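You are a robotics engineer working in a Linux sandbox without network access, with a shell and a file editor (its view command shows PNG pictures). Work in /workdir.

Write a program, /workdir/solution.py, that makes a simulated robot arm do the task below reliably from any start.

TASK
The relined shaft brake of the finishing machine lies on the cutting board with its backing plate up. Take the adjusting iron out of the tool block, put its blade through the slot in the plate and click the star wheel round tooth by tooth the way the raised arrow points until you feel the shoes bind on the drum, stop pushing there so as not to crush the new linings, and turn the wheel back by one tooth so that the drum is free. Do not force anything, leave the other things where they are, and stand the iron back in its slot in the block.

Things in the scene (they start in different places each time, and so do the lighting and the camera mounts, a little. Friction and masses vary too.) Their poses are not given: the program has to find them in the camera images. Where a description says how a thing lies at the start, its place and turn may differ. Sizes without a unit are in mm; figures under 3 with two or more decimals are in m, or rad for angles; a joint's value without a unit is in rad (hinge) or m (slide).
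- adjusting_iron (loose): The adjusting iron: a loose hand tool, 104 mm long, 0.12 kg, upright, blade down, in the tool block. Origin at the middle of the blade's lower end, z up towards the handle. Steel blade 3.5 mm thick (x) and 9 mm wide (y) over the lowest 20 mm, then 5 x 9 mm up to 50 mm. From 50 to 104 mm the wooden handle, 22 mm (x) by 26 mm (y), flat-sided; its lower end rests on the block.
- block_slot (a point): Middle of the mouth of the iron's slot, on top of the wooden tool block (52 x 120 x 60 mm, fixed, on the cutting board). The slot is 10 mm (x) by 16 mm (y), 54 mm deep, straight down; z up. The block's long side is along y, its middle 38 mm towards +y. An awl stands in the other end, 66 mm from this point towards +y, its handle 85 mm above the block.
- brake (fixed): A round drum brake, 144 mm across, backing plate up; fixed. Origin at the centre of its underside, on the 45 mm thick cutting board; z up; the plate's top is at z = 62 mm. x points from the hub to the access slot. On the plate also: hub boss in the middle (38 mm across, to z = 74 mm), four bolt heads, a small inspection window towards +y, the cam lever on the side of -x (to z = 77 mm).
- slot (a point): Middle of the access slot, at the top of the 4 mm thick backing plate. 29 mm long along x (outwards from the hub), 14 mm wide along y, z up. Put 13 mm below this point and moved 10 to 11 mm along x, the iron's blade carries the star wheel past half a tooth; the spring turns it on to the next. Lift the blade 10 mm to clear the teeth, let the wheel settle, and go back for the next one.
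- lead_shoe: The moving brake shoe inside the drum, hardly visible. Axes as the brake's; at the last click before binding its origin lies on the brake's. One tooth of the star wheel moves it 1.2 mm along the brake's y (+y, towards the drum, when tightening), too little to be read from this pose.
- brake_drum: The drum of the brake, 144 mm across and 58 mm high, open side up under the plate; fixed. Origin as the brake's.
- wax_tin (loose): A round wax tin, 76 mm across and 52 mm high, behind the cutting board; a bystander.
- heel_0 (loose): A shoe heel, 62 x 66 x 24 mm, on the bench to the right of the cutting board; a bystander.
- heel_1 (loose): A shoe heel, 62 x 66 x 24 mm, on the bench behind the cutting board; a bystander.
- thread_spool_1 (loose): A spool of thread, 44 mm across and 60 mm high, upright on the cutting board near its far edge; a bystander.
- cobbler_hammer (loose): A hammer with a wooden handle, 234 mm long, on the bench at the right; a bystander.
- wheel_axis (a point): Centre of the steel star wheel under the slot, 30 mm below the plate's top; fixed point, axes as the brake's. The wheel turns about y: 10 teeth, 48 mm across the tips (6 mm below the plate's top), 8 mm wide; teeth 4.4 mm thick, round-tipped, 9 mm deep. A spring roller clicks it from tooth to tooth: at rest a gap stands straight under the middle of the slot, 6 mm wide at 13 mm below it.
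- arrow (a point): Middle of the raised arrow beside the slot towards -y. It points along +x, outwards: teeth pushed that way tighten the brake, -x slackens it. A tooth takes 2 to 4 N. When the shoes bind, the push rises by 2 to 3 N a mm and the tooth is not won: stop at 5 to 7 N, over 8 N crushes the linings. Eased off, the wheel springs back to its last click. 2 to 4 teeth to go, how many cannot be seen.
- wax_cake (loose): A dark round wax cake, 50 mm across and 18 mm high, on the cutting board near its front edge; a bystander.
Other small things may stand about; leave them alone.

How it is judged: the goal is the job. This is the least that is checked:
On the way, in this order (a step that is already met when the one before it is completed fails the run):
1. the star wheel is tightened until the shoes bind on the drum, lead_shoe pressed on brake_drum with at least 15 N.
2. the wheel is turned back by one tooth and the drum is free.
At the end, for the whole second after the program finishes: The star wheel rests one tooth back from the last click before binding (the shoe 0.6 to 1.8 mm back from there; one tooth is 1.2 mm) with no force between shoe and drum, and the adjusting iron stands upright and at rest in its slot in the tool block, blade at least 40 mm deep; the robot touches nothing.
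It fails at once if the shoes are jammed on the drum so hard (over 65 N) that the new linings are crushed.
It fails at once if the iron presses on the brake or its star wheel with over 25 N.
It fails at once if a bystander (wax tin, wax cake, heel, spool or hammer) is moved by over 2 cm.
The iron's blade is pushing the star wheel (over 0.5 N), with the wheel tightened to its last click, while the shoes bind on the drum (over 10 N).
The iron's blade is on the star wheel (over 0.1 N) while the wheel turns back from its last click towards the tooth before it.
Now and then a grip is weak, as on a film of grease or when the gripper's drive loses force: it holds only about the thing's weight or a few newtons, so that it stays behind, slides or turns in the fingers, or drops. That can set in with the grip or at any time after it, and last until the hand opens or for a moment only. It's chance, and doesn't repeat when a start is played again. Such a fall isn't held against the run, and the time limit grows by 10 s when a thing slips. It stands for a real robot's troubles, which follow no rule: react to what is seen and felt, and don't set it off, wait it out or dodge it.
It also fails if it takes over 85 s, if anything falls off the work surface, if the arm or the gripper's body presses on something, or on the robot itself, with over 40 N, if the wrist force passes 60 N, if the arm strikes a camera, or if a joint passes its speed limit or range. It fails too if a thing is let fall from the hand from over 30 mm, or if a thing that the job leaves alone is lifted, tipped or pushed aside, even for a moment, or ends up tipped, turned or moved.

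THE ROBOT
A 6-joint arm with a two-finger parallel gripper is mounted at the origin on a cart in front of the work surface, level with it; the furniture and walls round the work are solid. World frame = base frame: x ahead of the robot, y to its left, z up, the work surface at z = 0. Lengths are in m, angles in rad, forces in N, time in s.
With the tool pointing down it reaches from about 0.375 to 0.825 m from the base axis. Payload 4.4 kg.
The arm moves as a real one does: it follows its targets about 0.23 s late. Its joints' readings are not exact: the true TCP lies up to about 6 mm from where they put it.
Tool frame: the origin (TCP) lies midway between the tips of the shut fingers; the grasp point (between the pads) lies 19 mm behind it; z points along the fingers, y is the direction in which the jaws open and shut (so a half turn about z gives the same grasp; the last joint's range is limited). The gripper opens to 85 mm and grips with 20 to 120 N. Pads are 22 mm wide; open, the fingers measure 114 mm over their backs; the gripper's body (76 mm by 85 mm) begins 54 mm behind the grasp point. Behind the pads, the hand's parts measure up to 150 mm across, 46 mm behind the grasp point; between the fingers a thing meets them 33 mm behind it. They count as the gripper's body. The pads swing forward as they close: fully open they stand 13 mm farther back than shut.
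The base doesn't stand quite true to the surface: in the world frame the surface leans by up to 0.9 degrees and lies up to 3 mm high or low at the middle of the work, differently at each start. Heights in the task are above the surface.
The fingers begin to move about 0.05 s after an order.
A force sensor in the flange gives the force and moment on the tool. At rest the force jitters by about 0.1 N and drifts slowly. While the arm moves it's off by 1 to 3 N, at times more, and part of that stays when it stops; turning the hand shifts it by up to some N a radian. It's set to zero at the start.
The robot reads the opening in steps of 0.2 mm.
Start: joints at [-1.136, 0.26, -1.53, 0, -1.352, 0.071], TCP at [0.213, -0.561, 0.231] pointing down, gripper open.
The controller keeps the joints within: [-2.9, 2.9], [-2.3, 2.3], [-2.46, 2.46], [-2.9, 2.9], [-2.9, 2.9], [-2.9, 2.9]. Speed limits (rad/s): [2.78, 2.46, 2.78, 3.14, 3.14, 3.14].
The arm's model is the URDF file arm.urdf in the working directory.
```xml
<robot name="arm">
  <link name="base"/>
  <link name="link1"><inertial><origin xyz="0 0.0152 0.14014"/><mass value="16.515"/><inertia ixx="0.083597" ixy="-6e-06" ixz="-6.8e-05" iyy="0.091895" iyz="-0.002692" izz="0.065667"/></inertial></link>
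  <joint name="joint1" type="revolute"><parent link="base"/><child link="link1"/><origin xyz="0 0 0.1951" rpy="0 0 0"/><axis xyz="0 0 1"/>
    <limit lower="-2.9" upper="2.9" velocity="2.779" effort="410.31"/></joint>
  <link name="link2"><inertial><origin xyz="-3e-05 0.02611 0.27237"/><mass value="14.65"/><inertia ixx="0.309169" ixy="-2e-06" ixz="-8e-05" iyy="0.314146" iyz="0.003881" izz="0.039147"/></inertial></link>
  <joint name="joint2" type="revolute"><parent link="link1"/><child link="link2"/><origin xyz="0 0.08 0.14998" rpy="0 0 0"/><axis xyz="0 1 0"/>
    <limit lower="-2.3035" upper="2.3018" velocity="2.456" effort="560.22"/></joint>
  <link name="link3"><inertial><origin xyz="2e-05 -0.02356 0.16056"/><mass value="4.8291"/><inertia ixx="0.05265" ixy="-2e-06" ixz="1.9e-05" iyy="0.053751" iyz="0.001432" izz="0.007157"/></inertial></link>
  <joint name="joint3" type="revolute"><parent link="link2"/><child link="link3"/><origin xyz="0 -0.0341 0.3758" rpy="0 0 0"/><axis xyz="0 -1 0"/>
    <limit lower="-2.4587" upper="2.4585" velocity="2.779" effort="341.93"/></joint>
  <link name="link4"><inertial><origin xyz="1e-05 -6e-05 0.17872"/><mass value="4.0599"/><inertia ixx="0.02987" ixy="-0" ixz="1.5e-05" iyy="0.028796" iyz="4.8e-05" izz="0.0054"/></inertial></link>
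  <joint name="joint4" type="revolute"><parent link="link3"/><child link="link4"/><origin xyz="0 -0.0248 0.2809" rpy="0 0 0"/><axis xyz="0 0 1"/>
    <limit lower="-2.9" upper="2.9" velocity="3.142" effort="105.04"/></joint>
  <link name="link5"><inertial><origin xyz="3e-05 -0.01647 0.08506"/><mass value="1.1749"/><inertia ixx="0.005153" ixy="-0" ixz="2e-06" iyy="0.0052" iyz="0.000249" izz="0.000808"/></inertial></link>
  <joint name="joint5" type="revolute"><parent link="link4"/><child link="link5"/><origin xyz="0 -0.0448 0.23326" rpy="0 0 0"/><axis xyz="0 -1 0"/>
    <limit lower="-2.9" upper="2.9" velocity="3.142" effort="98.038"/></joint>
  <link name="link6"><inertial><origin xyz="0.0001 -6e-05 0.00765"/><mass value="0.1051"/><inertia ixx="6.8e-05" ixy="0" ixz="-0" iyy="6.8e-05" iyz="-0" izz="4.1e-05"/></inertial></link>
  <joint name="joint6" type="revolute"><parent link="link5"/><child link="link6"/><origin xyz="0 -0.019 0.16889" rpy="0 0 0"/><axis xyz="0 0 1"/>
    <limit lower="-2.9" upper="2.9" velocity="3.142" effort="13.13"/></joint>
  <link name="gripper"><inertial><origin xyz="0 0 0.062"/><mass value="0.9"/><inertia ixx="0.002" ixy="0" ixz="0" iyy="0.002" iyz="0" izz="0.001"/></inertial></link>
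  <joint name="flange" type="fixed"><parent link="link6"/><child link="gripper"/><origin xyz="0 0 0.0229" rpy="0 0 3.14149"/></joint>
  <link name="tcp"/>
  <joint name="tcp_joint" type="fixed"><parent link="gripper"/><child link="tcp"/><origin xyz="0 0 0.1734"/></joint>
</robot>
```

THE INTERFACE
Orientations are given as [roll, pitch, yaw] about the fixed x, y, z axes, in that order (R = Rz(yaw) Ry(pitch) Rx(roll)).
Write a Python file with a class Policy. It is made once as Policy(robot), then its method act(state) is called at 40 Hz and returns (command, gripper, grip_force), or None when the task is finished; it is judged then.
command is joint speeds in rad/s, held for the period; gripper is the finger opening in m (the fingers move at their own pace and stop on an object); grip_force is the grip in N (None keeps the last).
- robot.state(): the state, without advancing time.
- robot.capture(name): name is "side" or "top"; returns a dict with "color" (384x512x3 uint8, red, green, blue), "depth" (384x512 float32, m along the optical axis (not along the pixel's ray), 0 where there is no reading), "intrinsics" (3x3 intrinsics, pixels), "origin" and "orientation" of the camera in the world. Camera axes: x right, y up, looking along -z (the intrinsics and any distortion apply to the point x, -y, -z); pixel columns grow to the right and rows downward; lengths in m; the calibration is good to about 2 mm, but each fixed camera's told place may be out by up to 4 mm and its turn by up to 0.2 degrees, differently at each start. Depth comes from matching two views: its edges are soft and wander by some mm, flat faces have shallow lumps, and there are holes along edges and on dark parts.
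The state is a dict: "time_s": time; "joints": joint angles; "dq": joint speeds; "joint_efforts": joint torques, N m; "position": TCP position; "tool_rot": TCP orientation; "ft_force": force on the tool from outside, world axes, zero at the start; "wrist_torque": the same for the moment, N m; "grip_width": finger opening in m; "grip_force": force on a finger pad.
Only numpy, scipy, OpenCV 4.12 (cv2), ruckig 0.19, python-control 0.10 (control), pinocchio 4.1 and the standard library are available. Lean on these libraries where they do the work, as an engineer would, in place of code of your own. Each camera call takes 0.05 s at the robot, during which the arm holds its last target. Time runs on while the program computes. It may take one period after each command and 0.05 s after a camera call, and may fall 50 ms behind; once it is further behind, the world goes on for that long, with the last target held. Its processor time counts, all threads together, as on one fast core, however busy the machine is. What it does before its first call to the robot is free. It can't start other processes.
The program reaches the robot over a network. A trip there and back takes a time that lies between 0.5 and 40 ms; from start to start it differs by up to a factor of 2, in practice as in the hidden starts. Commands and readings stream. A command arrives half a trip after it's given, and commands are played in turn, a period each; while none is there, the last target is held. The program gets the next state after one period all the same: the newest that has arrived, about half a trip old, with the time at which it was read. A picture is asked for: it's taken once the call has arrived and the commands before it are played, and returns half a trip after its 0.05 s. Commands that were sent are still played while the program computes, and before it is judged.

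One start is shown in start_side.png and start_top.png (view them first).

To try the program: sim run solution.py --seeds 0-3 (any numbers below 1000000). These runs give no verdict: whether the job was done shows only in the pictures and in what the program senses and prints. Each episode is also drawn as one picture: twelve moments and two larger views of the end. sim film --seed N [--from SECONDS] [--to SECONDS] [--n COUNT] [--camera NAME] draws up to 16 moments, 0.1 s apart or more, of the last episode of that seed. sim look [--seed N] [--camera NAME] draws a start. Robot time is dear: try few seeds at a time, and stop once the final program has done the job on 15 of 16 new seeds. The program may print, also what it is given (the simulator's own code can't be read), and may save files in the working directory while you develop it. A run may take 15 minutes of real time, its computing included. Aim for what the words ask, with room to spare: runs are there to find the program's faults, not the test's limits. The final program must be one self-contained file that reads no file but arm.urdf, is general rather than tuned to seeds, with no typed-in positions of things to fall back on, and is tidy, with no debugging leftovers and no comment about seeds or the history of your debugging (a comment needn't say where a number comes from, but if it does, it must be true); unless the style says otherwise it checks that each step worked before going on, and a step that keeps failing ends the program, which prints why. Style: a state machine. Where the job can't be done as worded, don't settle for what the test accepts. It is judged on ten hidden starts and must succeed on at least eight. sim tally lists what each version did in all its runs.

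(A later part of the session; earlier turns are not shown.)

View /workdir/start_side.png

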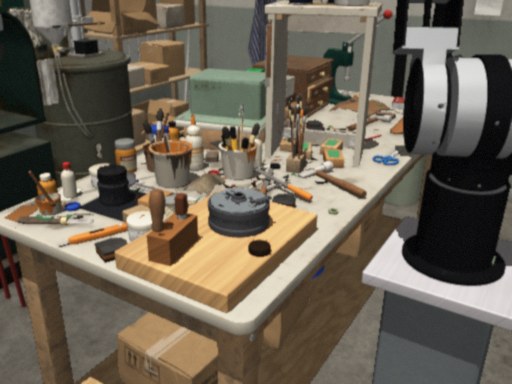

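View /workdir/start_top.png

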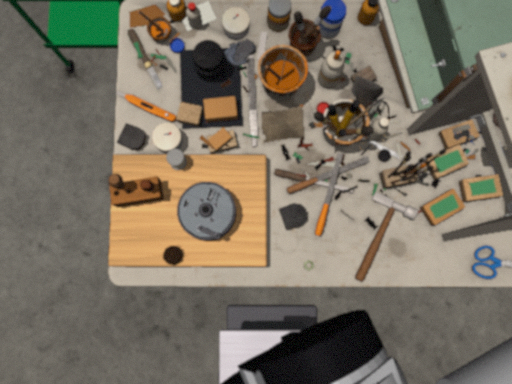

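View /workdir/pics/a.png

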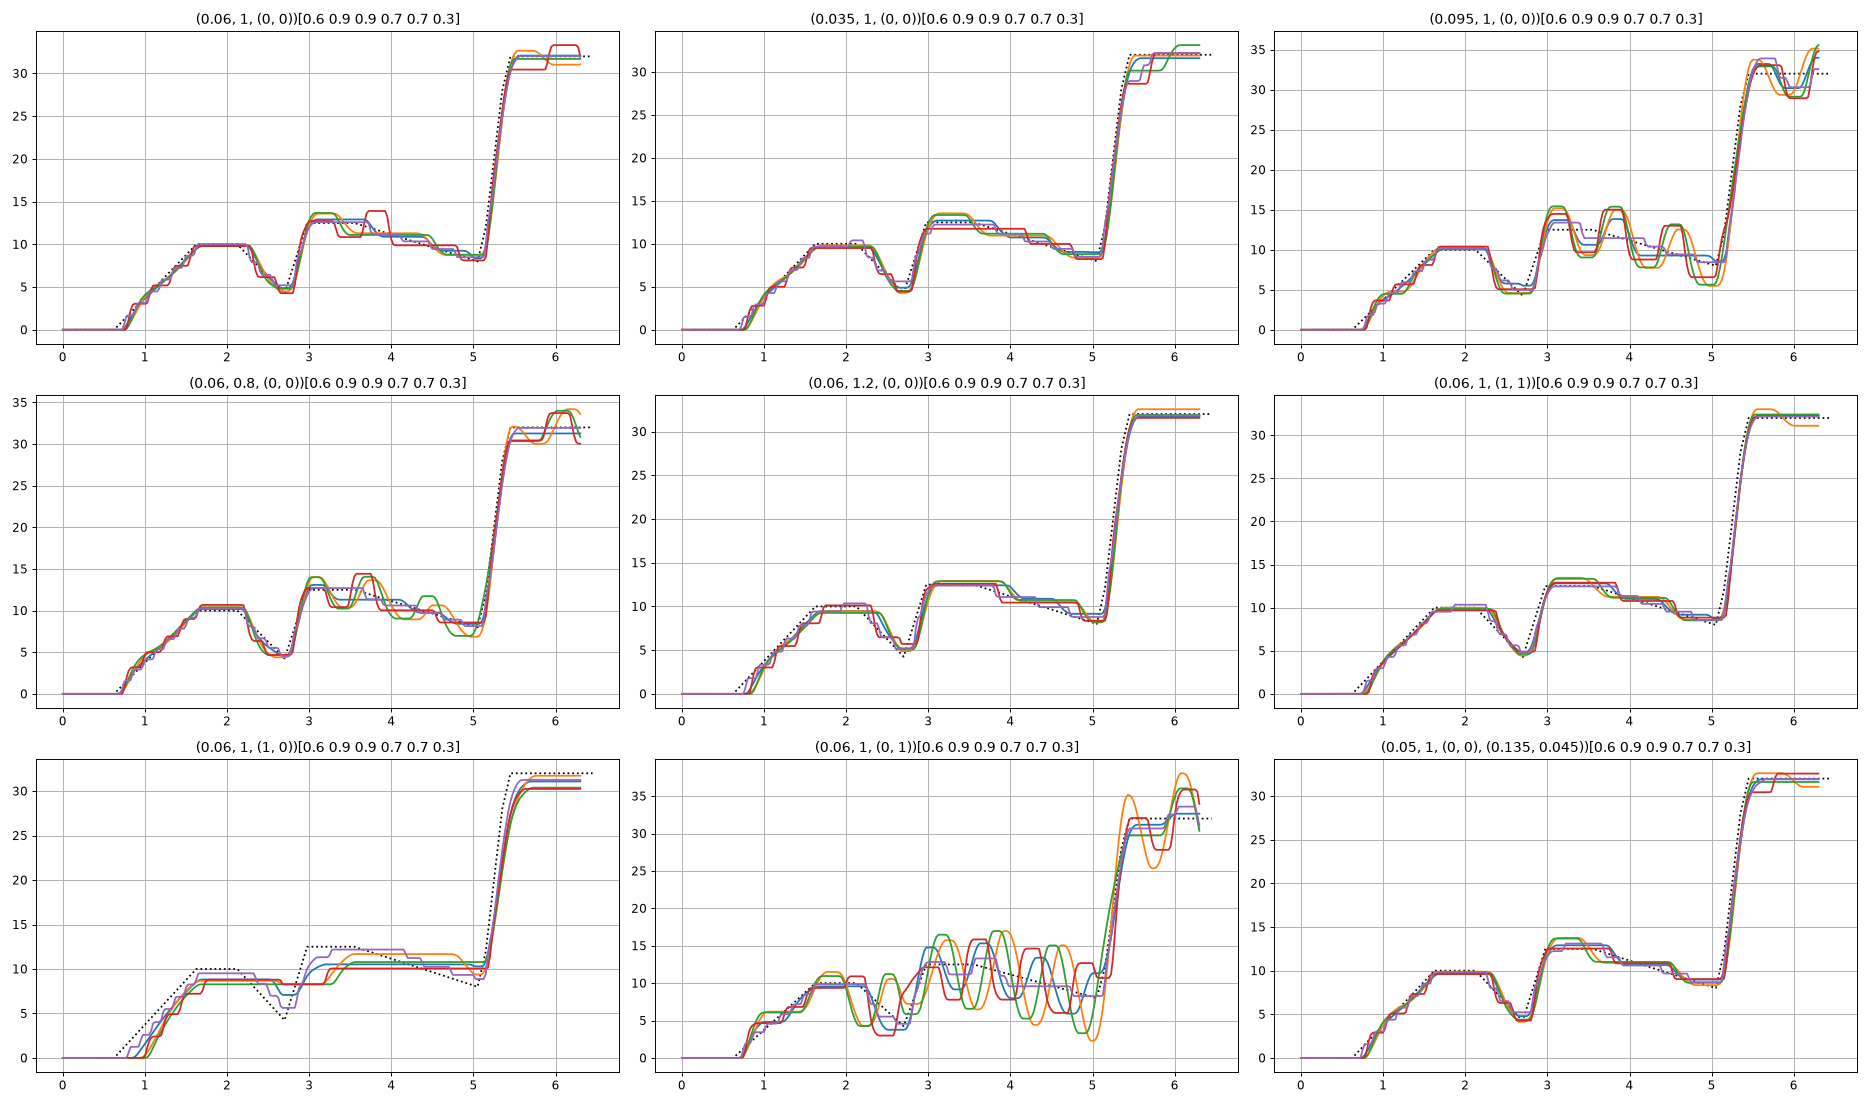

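```bash
cd /workdir; cat > off2.py <<'E'
src=open('src/2arm.py').read().replace('np.zeros(6)','0*joints')
src=src.replace('-0.7e-3, 0.7e-3','-P[0]*1e-3,P[0]*1e-3').replace('0.1 * left_over) / 0.1e-3','P[1]*P[2]*left_over)/(P[2]*1e-3)').replace('self.SMOOTHING * (self.sense * self.FRICTION','P[3]*(self.sense*P[4]*self.FRICTION').replace('0.08 * (np.clip','P[5]*(P[6]*np.clip').replace('0.25 * (effort - integral','P[7]*(effort - integral').replace('0.25 * (effort - stretch','P[8]*(effort - stretch').replace('0.0 if in_contact else self','(1-in_contact)*self')
exec(open('src/0head.py').read()+src)
import matplotlib; matplotlib.use('Agg'); import matplotlib.pyplot as plt
S=Servo
C=np.array([(.06,1,0,0,.103,.066,3),(.048,1,0,0,.103,.066,1),(.075,1,0,0,.103,.066,1),(.06,.85,0,0,.103,.066,1),(.06,1.15,0,0,.103,.066,1),(.06,1.05,1,1,.103,.066,2),(.06,1,1,0,.103,.066,.4),(.06,1,0,1,.103,.066,.4),(.05,1,0,0,.135,.045,1)])
v=np.concatenate([np.full(int(t/DT),x) for t,x in[(.2,0),(1,.01),(.5,0),(.6,-.01),(.3,.03),(.6,0),(1.5,-.003),(.1,.04),(.2,.08),(.1,.04),(1,0),(.4,-.02),(.4,0),(1,.006),(.2,-.03),(.6,0)]]);goal=np.cumsum(v)*DT
def run(PP):
    global P;P=PP[:,:,None,None];N=PP.shape[1];rng=np.random.default_rng(0);c=C.T[:,None,:,None]
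    q=np.zeros((N,len(C),6));s=Servo(q.copy(),np.full(6,2.));dq,x1,x2,I,u,tau=(q.copy() for _ in range(6));h=.0025;buf=np.zeros((40,)+q.shape);k=0;O=[];dl=np.round(C[:,0]/h).astype(int)
    for g in goal:
        cm=s.command(g+0*q,q.copy(),dq+rng.normal(0,.001,6),tau*S.STIFFNESS+rng.normal(0,.08,6),c[3]);O.append(q.copy())
        for _ in range(10):
            u=u+cm*h;k+=1;buf[k%40]=u;ud=buf[(k-dl)%40,:,np.arange(len(C))].transpose(1,0,2)
            x1+=h/c[4]*(ud-x1);d2=(x1-x2)/c[5];x2+=h*d2;I+=4*h*(x2-q)*(1-c[2]);tau=x2-q+S.DAMPING*(d2-dq)+I
            f=S.FRICTION*c[1]*(1+.27*np.exp(-(dq/.003)**2));w=dq+h*(tau-S.VISCOUS*dq)/S.INERTIA
            dq=np.sign(w)*np.maximum(abs(w)-h*f/S.INERTIA,0);q=q+h*dq
    return np.array(O)
gd=np.r_[np.zeros(7),goal[:-7]]
def cost(PP): return (((run(PP)[...,[0,1,2,4]]-gd[:,None,None,None])**2).mean((0,3))@C[:,6]/C[:,6].sum())**.5*1e3
print(cost(np.array([[.7,1,.1,.45,1,.08,1,.25,.25]]).T))
r=optimize.differential_evolution(cost,[(0,1.5),(0,1),(.03,.8),(.2,.7),(.6,1.05),(.02,.4),(0,2),(.12,.5),(.08,.6)],vectorized=True,updating='deferred',maxiter=50,popsize=10,polish=False,seed=1)
print(r.x.round(3),r.fun)
O=run(r.x[:,None])[:,0];fig,ax=plt.subplots(3,3,figsize=(22,13))
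for i,a in enumerate(ax.ravel()): a.plot(gd*1e3,'k:');a.plot(O[:,i,[0,1,2,4,5]]*1e3);a.set_title(str(C[i]))
plt.tight_layout();plt.savefig('pics/a.png',dpi=70)
E
time python3 off2.py
```

View /workdir/pics/a.png

```text
[0.9542665]
[0.855 0.054 0.167 0.684 1.045 0.378 0.46  0.293 0.591] 0.6303436142363222

real	0m12.455s
user	0m12.686s
sys	0m0.284s
```

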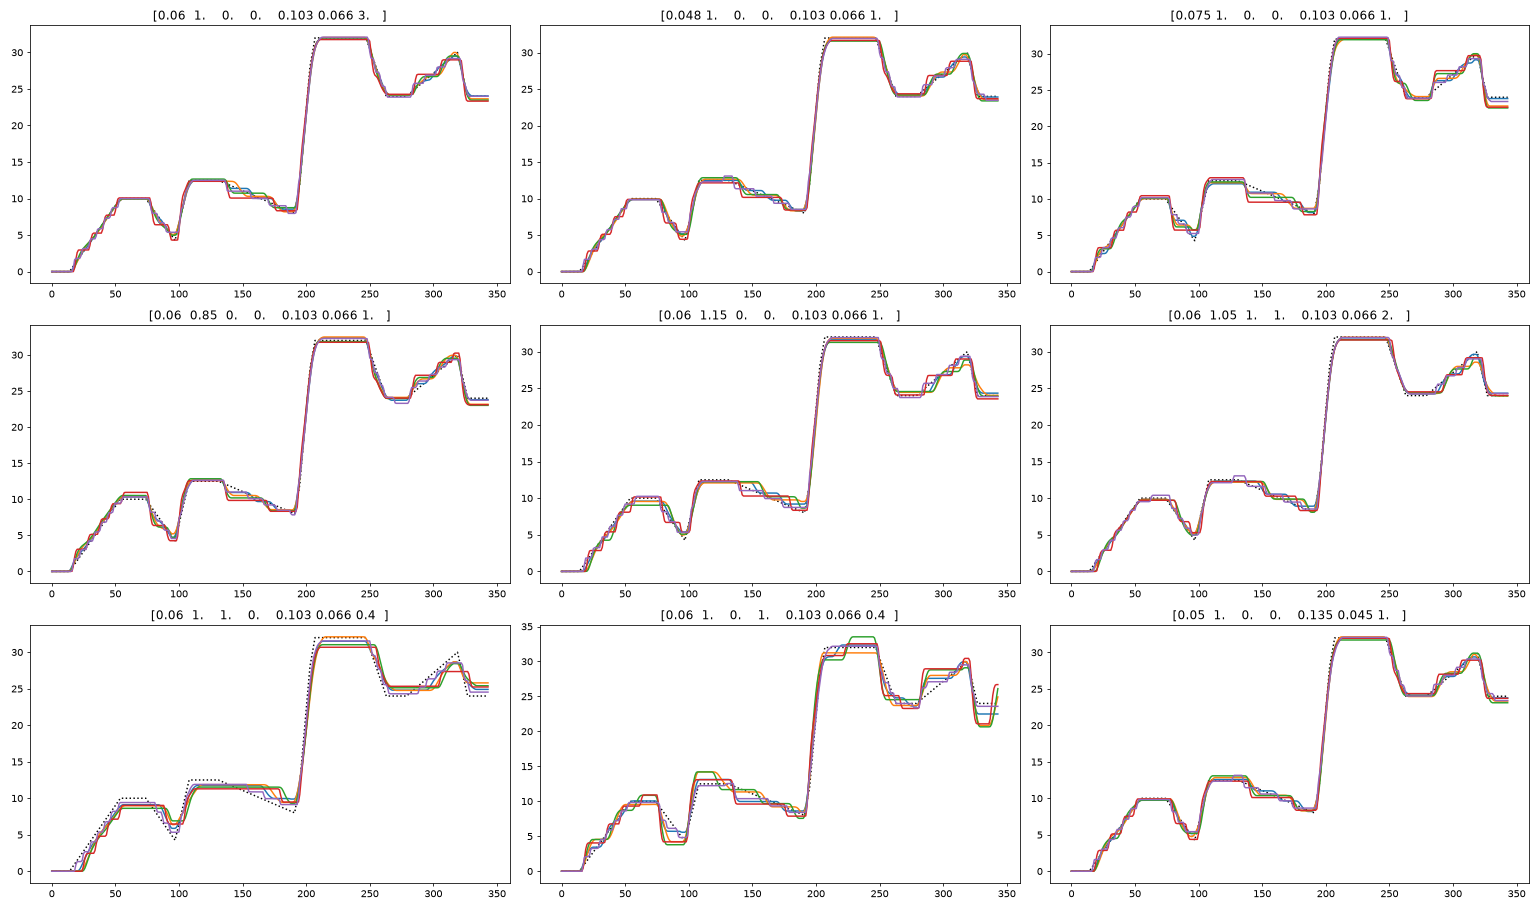

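```bash
cd /workdir; python3 - <<'E'
s=open('src/2arm.py').read()
a=s.index('        left_over =');b=s.index('        self.goal = goal\n')
s=s[:a]+'''        self.sense = np.clip(self.sense + (goal - self.goal) / 0.17e-3, -1, 1)
        self.friction += 0.6 * (self.sense * self.FRICTION - self.friction)
        self.trim += 0.35 * (0.5 * np.clip(error, -4e-3, 4e-3) - self.trim)
        effort = self.friction + self.trim + self.VISCOUS * speed + self.INERTIA * acceleration
        self.shift += 0.3 * (effort - integral - self.shift)
'''+s[b:]
s=s.replace('0.25 * (effort - stretch','0.55 * (effort - stretch');open('src/2arm.py','w').write(s)
s=open('exp_arm.py').read()
a=s.index('    def command(self)');b=s.index('def down')
s=s[:a]+'''    def command(self,st,con):
        if not hasattr(self,'servo'): self.servo=Servo(self.q.copy(),.8*self.model.velocityLimit)
        self.q=self.ik(self.pos,self.rot,self.q)
        return self.servo.command(self.q,st['joints'],st['dq'],st['joint_efforts']-pin.computeGeneralizedGravity(self.model,self.data,st['joints']),con)
'''+s[b:]
s=s.replace("v=s.arm.command();","con=hasattr(s,'f0') and (np.hypot(*s.F()[:2])>1 or abs(s.F()[2])>4);v=s.arm.command(st,con);").replace("q=s.arm.q.copy()","q=s.arm.servo.target.copy(),goal=s.arm.q.copy(),con=con")
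s=s.replace("s.log[-4:]],0)\n","s.log[-4:]],0)\n        if not hasattr(s,'t0') or s.tag=='carry': s.t0=np.mean([l['wrist_torque'] for l in s.log[-4:]],0)\n")
s=s.replace("return s.st['ft_force']-s.f0","T=s.st['wrist_torque']-s.t0;return np.array([-T[1]/.245,T[0]/.245,s.st['ft_force'][2]-s.f0[2]])")
s=s.replace("if n>8:break\n","if n>8:break\n            yield\n").replace("abs(fx)<1.5","abs(fx)<1.0").replace("fx*.002","fx*.003")
open('exp_arm.py','w').write(s)
s=open('exp1.py').read()
s=s.replace(".004,2.5)",".005,1.)").replace(".012,.004,2.)",".012,.005,1.)").replace("*.0035","*.0025").replace(".003,4.8",".004,4.5")
open('exp1.py','w').write(s)
E
cat src/0head.py src/1vision.py src/2arm.py exp_arm.py exp1.py > e1.py; sim run e1.py --seeds 0-1;python3 pl.py 75063 block,3,17 slot,17,52
```

View /workdir/pics/a.png

```text
seed 0: ran (62.25 s)
  peaks (forces smoothed over 0.04 s; joint_speed as a share of its limit): {'wrist_N': 18.27, 'joint_speed': 0.42}
  printed:
    grasp [-4.30057970e+00  5.78015353e-13  1.25745687e+01] 0.02115 79.60605025291443 [-3.15744145 -1.79622434  8.98887982]
    b01 [0.66779694 0.29428261 7.95356995]
    b0-1 [-4.38492948  0.0614947   7.95727385]
    b11 [-2.16784213  3.67655705  8.15008125]
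    b1-1 [-1.45671921 -3.43432896  8.02814743]
    z [ 0.03753945 16.1048673  -1.35151415]
    in None [ 0.1081496  -0.04046089  0.43152809]
    s11 [-0.07853095  4.42639823 -3.69186442]
    s1-1 [ 0.76638612 -0.90866881 -3.16076415]
    s01 [ 1.25179725e+01  1.58877262e-03 -3.58704181e+00]
    s0-1 [-13.21597071   0.17142004  -3.56765674]
    bind 4 [  2.83191031  -0.11862709 -13.01429306]
    key 75063
seed 1: ran (50.01 s)
  peaks (forces smoothed over 0.04 s; joint_speed as a share of its limit): {'wrist_N': 9.93, 'joint_speed': 0.42}
  printed:
    grasp [-3.95293389e-01  1.10676390e-14  1.61679894e+01] 0.02115 78.09914946556091 [ 0.01767345  0.04220851 -1.25073498]
    b01 [ 4.41095089 -0.05321471  8.11641914]
    b0-1 [-0.34147084  0.47319667  7.96383495]
    b11 [1.86319985 3.70476611 8.12212563]
    b1-1 [ 2.1413872  -3.53253646  8.05857704]
    z [4.56064719e-03 1.60993996e+01 2.05426134e-01]
    in None [0.01605247 0.01738666 0.62331371]
    s11 [-0.26621253  3.42203341 -3.71453035]
    s1-1 [-0.83762569 -1.86543758 -4.60177089]
    s01 [10.66918805  0.22891956 -3.49358153]
    s0-1 [-14.80095826   0.04986364  -3.54724068]
    bind 2 [ 2.64430619e+00  1.14936036e-02 -1.28320984e+01]
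    key 66242
seed 0 drawn, picture: /workdir/pics/film_10_0.png
seed 1 drawn, picture: /workdir/pics/film_10_1.png
2 run
```

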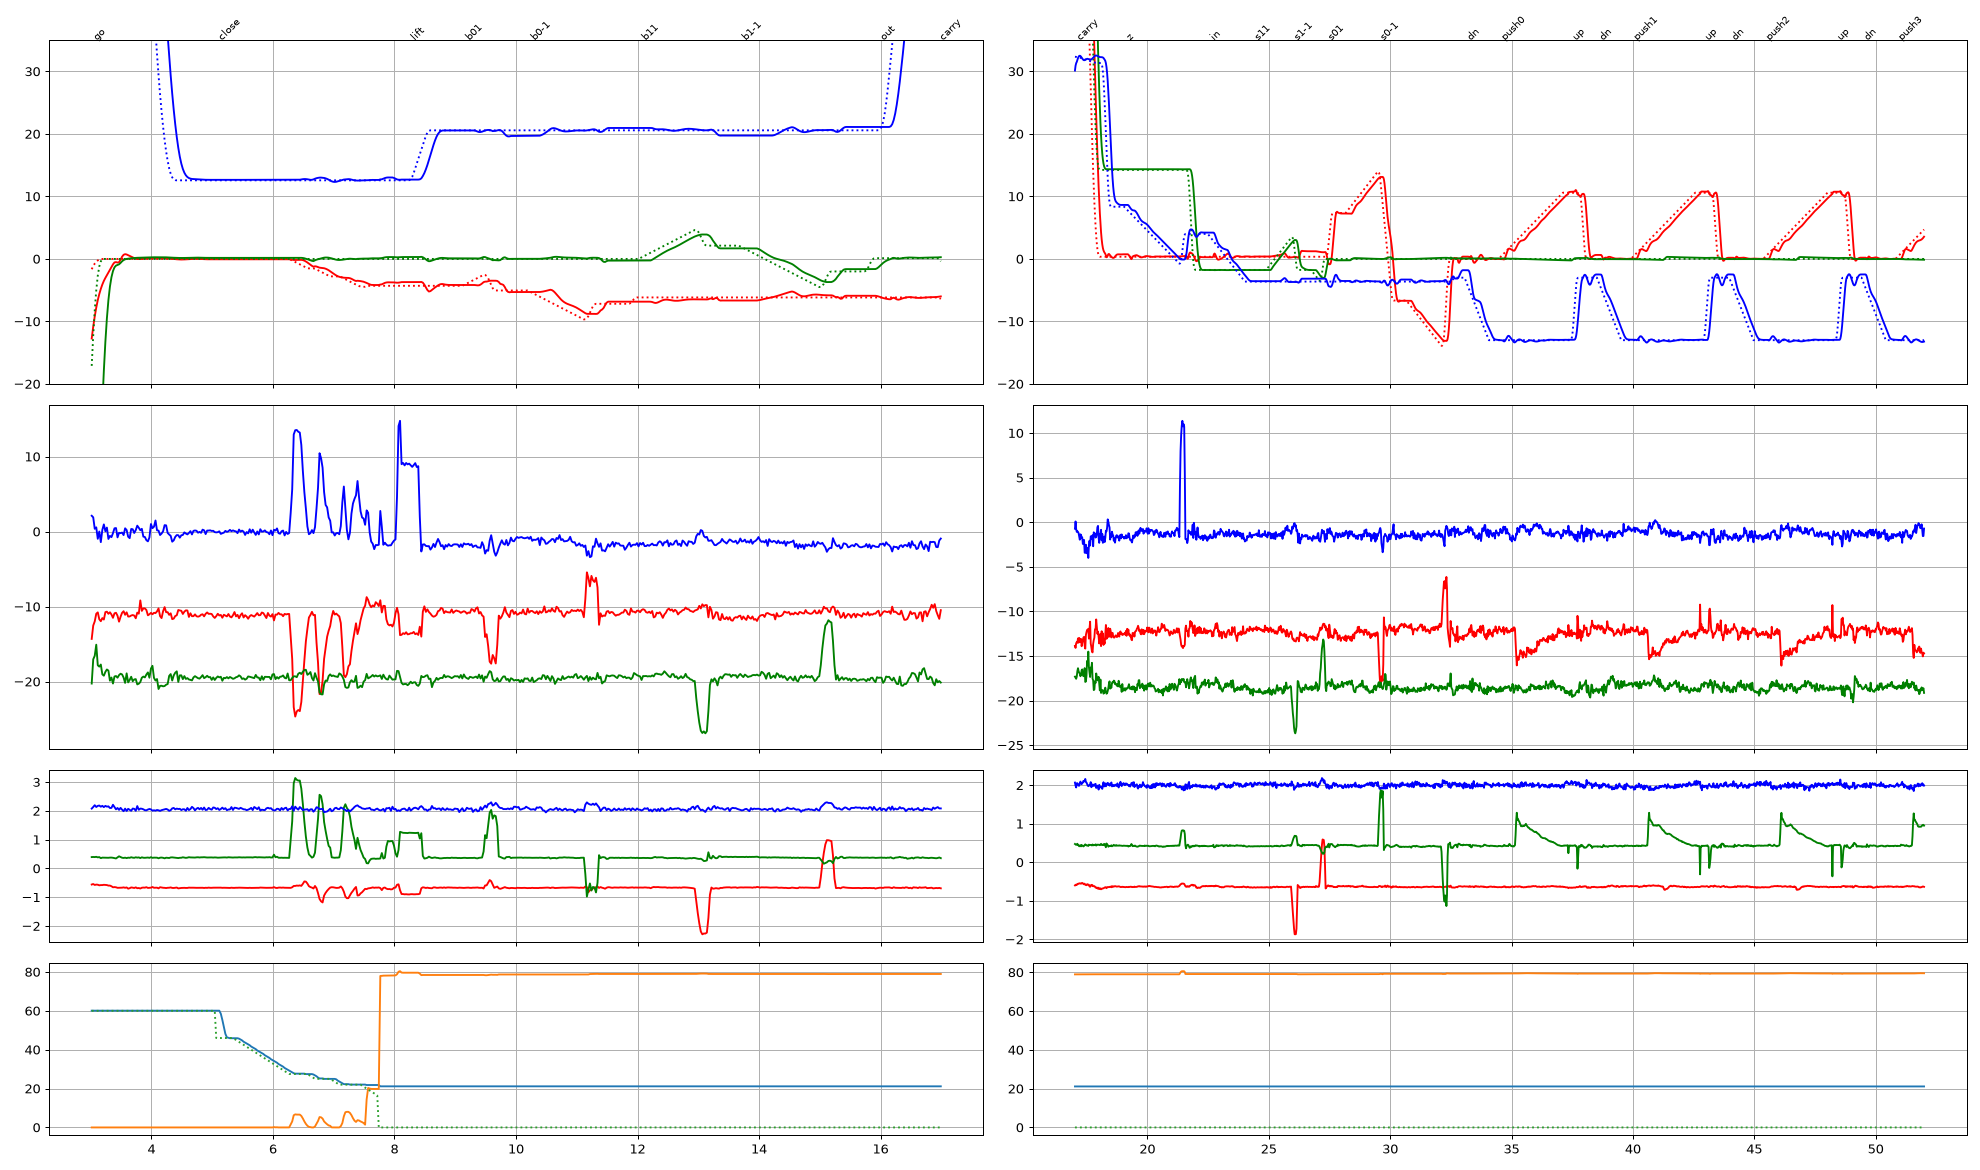

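```bash
cd /workdir; cat > pp.py <<'E'
import pickle,sys,numpy as np
import matplotlib; matplotlib.use('Agg'); import matplotlib.pyplot as plt
fig,AX=plt.subplots(2,3,figsize=(22,13),squeeze=False)
for ax,key in zip(AX,sys.argv[1:]):
    D=pickle.load(open(f'data/log{key}.pkl','rb'));L=D['log'];g=lambda k:np.array([l[k] for l in L]);t=g('time_s');tag=g('tag')
    o,y=D['slot'];R=np.array([[np.cos(y),-np.sin(y),0],[np.sin(y),np.cos(y),0],[0,0,1]])
    p=(g('position')-o)@R*1e3;T=g('wrist_torque')@R;T-=T[tag=='in'].mean(0);F=g('ft_force')@R;F-=F[tag=='dn'].mean(0)
    w=np.array([k[0] in 'sp' for k in tag]);print('lever',1/np.polyfit(T[w,1],F[w,0],1)[0],1/np.polyfit(T[w,0],F[w,1],1)[0], 'noise',T[tag=='in'].std(0),F[tag=='in'].std(0))
    for nm,w in(('block',np.array([k[:2]=='b0' for k in tag])),('slot',np.array([k[:2]=='s0' for k in tag]))): print(nm,'Tz/Fx mm',np.polyfit(-T[w,1]/.245,T[w,2],1)[0]*1e3)
    ks=[k for k in sorted(set(tag)) if k.startswith('push')]
    for k in ks: w=tag==k;ax[0].plot(p[w,0],T[w,1]/.245,'.-',label=k)
    w=(tag==ks[-2])|(tag==ks[-1]);ax[1].plot(t[w],T[w,1]/.245,'.-',t[w],-F[w,0],t[w],F[w,2],t[w],p[w,0],t[w],p[w,2]+13);ax[0].legend()
    i=np.flatnonzero(tag=='push1')[0];w=slice(i,i+220);ax[2].plot(t[w],T[w,1]/.245,'.-',t[w],p[w,0],t[w],p[w,2]+13)
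for a in AX.ravel():a.grid()
plt.tight_layout();plt.savefig('pics/a.png',dpi=90)
E
python3 pp.py 75063 66242; python3 idn2.py 75063
```

View /workdir/pics/a.png

```text
lever -0.23714485336577346 0.2375758046439974 noise [0.0132687  0.01267829 0.00466249] [0.37590897 0.38640538 0.31467105]
block Tz/Fx mm -0.25782298300021006
slot Tz/Fx mm 1.5075977640166542
lever -0.2517989142084893 0.2579923315211306 noise [0.00688872 0.00659024 0.00470089] [0.33882084 0.3248467  0.35052371]
block Tz/Fx mm 4.079486149604694
slot Tz/Fx mm 5.506268148448979
0 [20.431 20.924 20.592 -0.209] 0.68 [20.779 24.045 20.601 -0.236] 0.68
1 [62.166 47.558 34.113 -0.89 ] 1.87 [62.737 58.05  33.896 -0.863] 1.83
2 [19.289 32.465 26.626  0.717] 1.34 [19.589 38.112 26.499  0.785] 1.39
4 [0.802 2.79  6.387 0.095] 0.69 [0.856 6.067 6.266 0.167] 0.75
5 [ 0.102  0.191  0.717 -0.001] 0.06 [ 0.153  0.1    0.722 -0.003] 0.05
```

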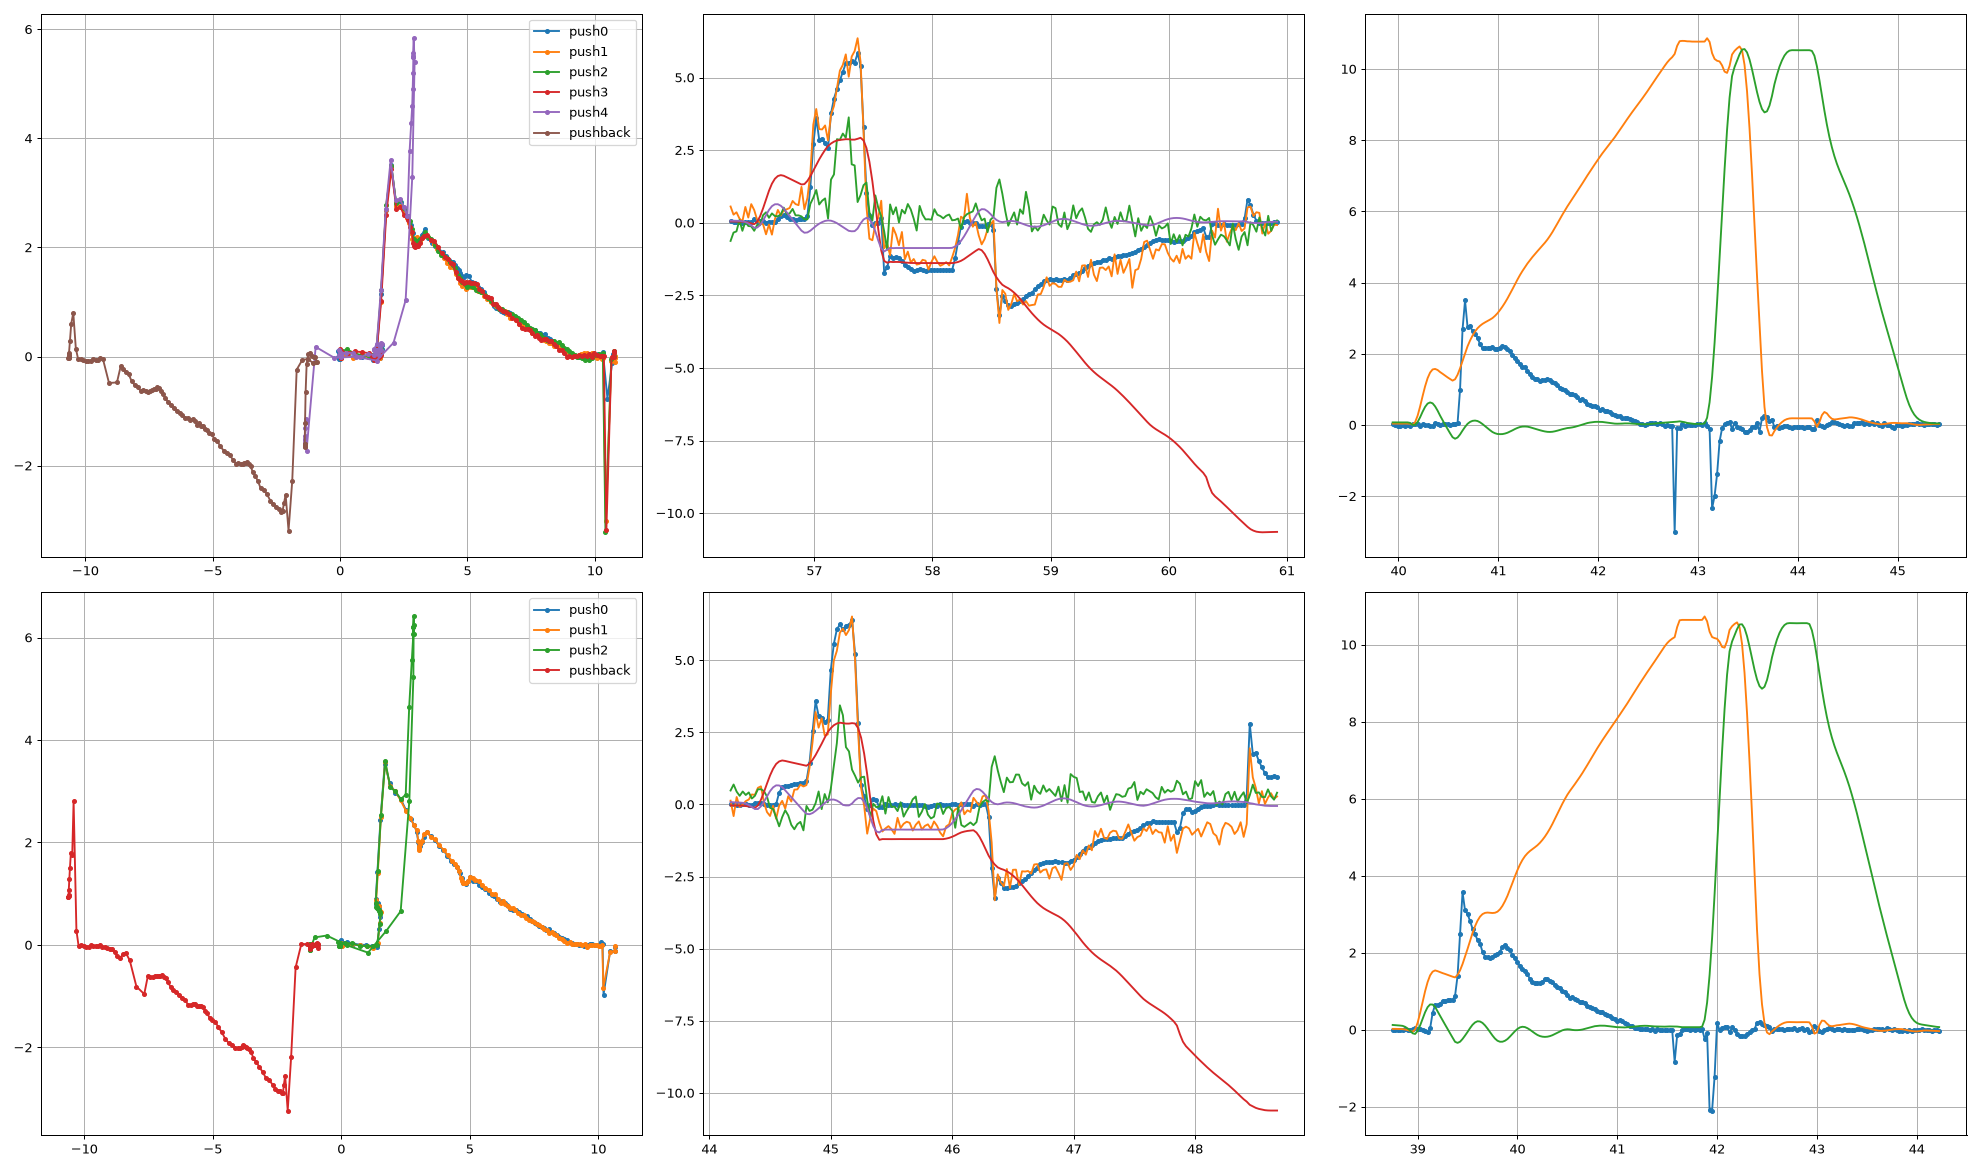

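```bash
cd /workdir; python3 idn.py 75063; python3 idn.py 66242; cat > idn3.py <<'E'
import pickle,sys,numpy as np,pinocchio as pin
import matplotlib; matplotlib.use('Agg'); import matplotlib.pyplot as plt
from scipy import signal
np.set_printoptions(precision=3,suppress=True,linewidth=190)
fig,ax=plt.subplots(4,4,figsize=(24,15))
for key in sys.argv[1:]:
  L=pickle.load(open(f'data/log{key}.pkl','rb'))['log'][1:];g=lambda k:np.array([l[k] for l in L]);t=g('time_s')
  m=pin.buildModelFromUrdf('arm.urdf');d=m.createData()
  q,qc,dq,tau=g('joints'),g('q'),g('dq'),g('joint_efforts');tau=tau-np.array([pin.computeGeneralizedGravity(m,d,x).copy() for x in q])
  T=g('wrist_torque');f=np.linalg.norm(T[:,:2]-T[g('tag')=='in'].mean(0)[:2],axis=1)/.245
  for r,j in enumerate((0,1,2,4)):
    D=lambda x:np.r_[0,np.diff(x)]
    Kp=[6100,7900,4900,0,1360][j];Kd=[460,610,320,0,26][j]
    a1,a2=np.exp(-.025/.103),np.exp(-.025/.066);fl=lambda x:signal.lfilter([0]*4+[(1-a1)*(1-a2)],np.convolve([1,-a1],[1,-a2]),x)
    e=fl(qc[:,j]-qc[0,j])+qc[0,j]-q[:,j];N=24;bins=[0,.25,.6,1,1.5,2.2,99]
    A=np.c_[np.array([np.roll(D(qc[:,j]),k) for k in range(N)]).T,D(q[:,j]),D(dq[:,j]),np.array([e*.025*(f>a)*(f<b) for a,b in zip(bins,bins[1:])]).T];w=t>22
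    c=np.linalg.lstsq(A[w],D(tau[:,j])[w],rcond=None)[0];res=A@c-D(tau[:,j]);print(j,c[N:],c[:N].sum(),res[w].std())
    h=fl(np.eye(N)[0]);ax[r,0].plot(c[:N],'.-');ax[r,0].plot(Kp*h+Kd*np.gradient(h)/.025,'k:')
    v=np.gradient(q[:,j])/.025;a=np.r_[0,np.diff(q[:,j],2),0]/.025**2
    ax[r,1].plot(v[w],(tau[:,j]-[20,62,19,0,.8][j]*a)[w],'.');ax[r,1].set_xlim(-.03,.03);ax[r,2].plot(t[w],res[w])
    if key==sys.argv[-1]:
        w=(t>41.5)&(t<46);ax[r,3].plot(t[w]+.17,g('goal')[w,j]*1e3,':',t[w],q[w,j]*1e3)
for a in ax.ravel():a.grid()
plt.tight_layout();plt.savefig('pics/a.png',dpi=85)
E
python3 idn3.py 75063 66242
```

View /workdir/pics/a.png

```text
[[ 1.5346 -0.4688  0.0115  0.1402  0.0148 -0.001 ]
 [-0.4688  3.3199 -1.1044  0.0561 -0.0145  0.    ]
 [ 0.0115 -1.1044  1.8531 -0.0785  0.1446 -0.    ]
 [ 0.1402  0.0561 -0.0785  0.0801 -0.0084  0.0004]
 [ 0.0148 -0.0145  0.1446 -0.0084  0.077  -0.    ]
 [-0.001   0.     -0.      0.0004 -0.      0.001 ]]
0 [0.0831 0.1475 0.    ] 0.8473505749411931 [ 6338.3971   311.1568  -387.0409 21977.5562]
1 [ 0.0606  0.11   -0.0462] 1.8623263496414741 [ 7972.2684   518.861   -568.218  26902.6539]
2 [0.0593 0.0839 0.0839] 1.110434257695621 [ 4906.0616   282.4795  -255.7976 17951.5663]
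3 [0.0464 0.117  0.0005] 0.06436457143268728 [1127.0615  -36.4521   -1.7968  760.5304]
4 [0.0587 0.1011 0.0639] 0.15579373821795905 [1389.384    30.6531  -28.5854 5603.2375]
5 [0.0582 0.1673 0.0003] 0.07551859571461733 [ 374.0715   -8.3048   -4.2873 1753.2701]
[[ 1.4966 -0.4683  0.0114  0.1378  0.0148 -0.001 ]
 [-0.4683  3.2728 -1.0814  0.0553 -0.0152  0.    ]
 [ 0.0114 -1.0814  1.8543 -0.0786  0.1451 -0.    ]
 [ 0.1378  0.0553 -0.0786  0.0799 -0.0085  0.0004]
 [ 0.0148 -0.0152  0.1451 -0.0085  0.077  -0.    ]
 [-0.001   0.     -0.      0.0004 -0.      0.001 ]]
0 [ 0.0612  0.1255 -0.046 ] 0.680301710467046 [ 6205.1652   461.9952  -459.9358 23517.4627]
1 [0.0601 0.1041 0.0515] 1.733724026391365 [ 7911.8668   537.754   -580.3198 27503.6777]
2 [0.0592 0.0949 0.0734] 1.1893356030873001 [ 4861.7207   279.4976  -250.1241 17747.6173]
3 [ 0.0441  0.1115 -0.0006] 0.06489514612640357 [1020.3962  -45.2284   -2.9195  848.0555]
4 [0.0578 0.1074 0.0584] 0.13830958588946687 [1406.4231   28.1965  -29.1937 5602.2105]
5 [0.0584 0.0901 0.0786] 0.07217688420023011 [ 410.3535    3.9095   -2.3195 1708.8623]
0 [-4956.81   -254.666 19516.272 18643.881 16570.416 16874.441 20138.112 17786.543] 5729.2580629301065 0.38224681700859453
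1 [-7724.537  -414.891 22604.704 19189.771  -716.606 19198.535 20006.858 16193.063] 8089.034218324249 0.6862420000827396
2 [-4681.024  -220.102 16742.478 14881.664  6814.27  11948.534 10864.987  9575.035] 4764.55662567244 0.3786212616190067
4 [-1316.645   -26.305  5586.606  4915.218  7370.921  5001.861  5854.761  4437.015] 1282.6724771842778 0.09988290517923079
0 [-5343.589  -288.716 19973.128 18757.138 20469.675 17756.235 16655.833  9943.415] 5484.882924961782 0.44263519726755507
1 [-7502.117  -416.403 21803.823 21325.648 24373.32  25992.214 22408.815 15533.486] 7925.601958291683 0.6408285892523821
2 [-4666.404  -217.946 16502.046 17583.725 18001.174 13572.974 15706.829  6077.562] 4770.781115996472 0.3699914640778335
4 [-1330.98    -26.418  5569.658  6126.004  2829.019  4871.206  5369.223  4794.116] 1291.8877515738925 0.09697245961651976
```

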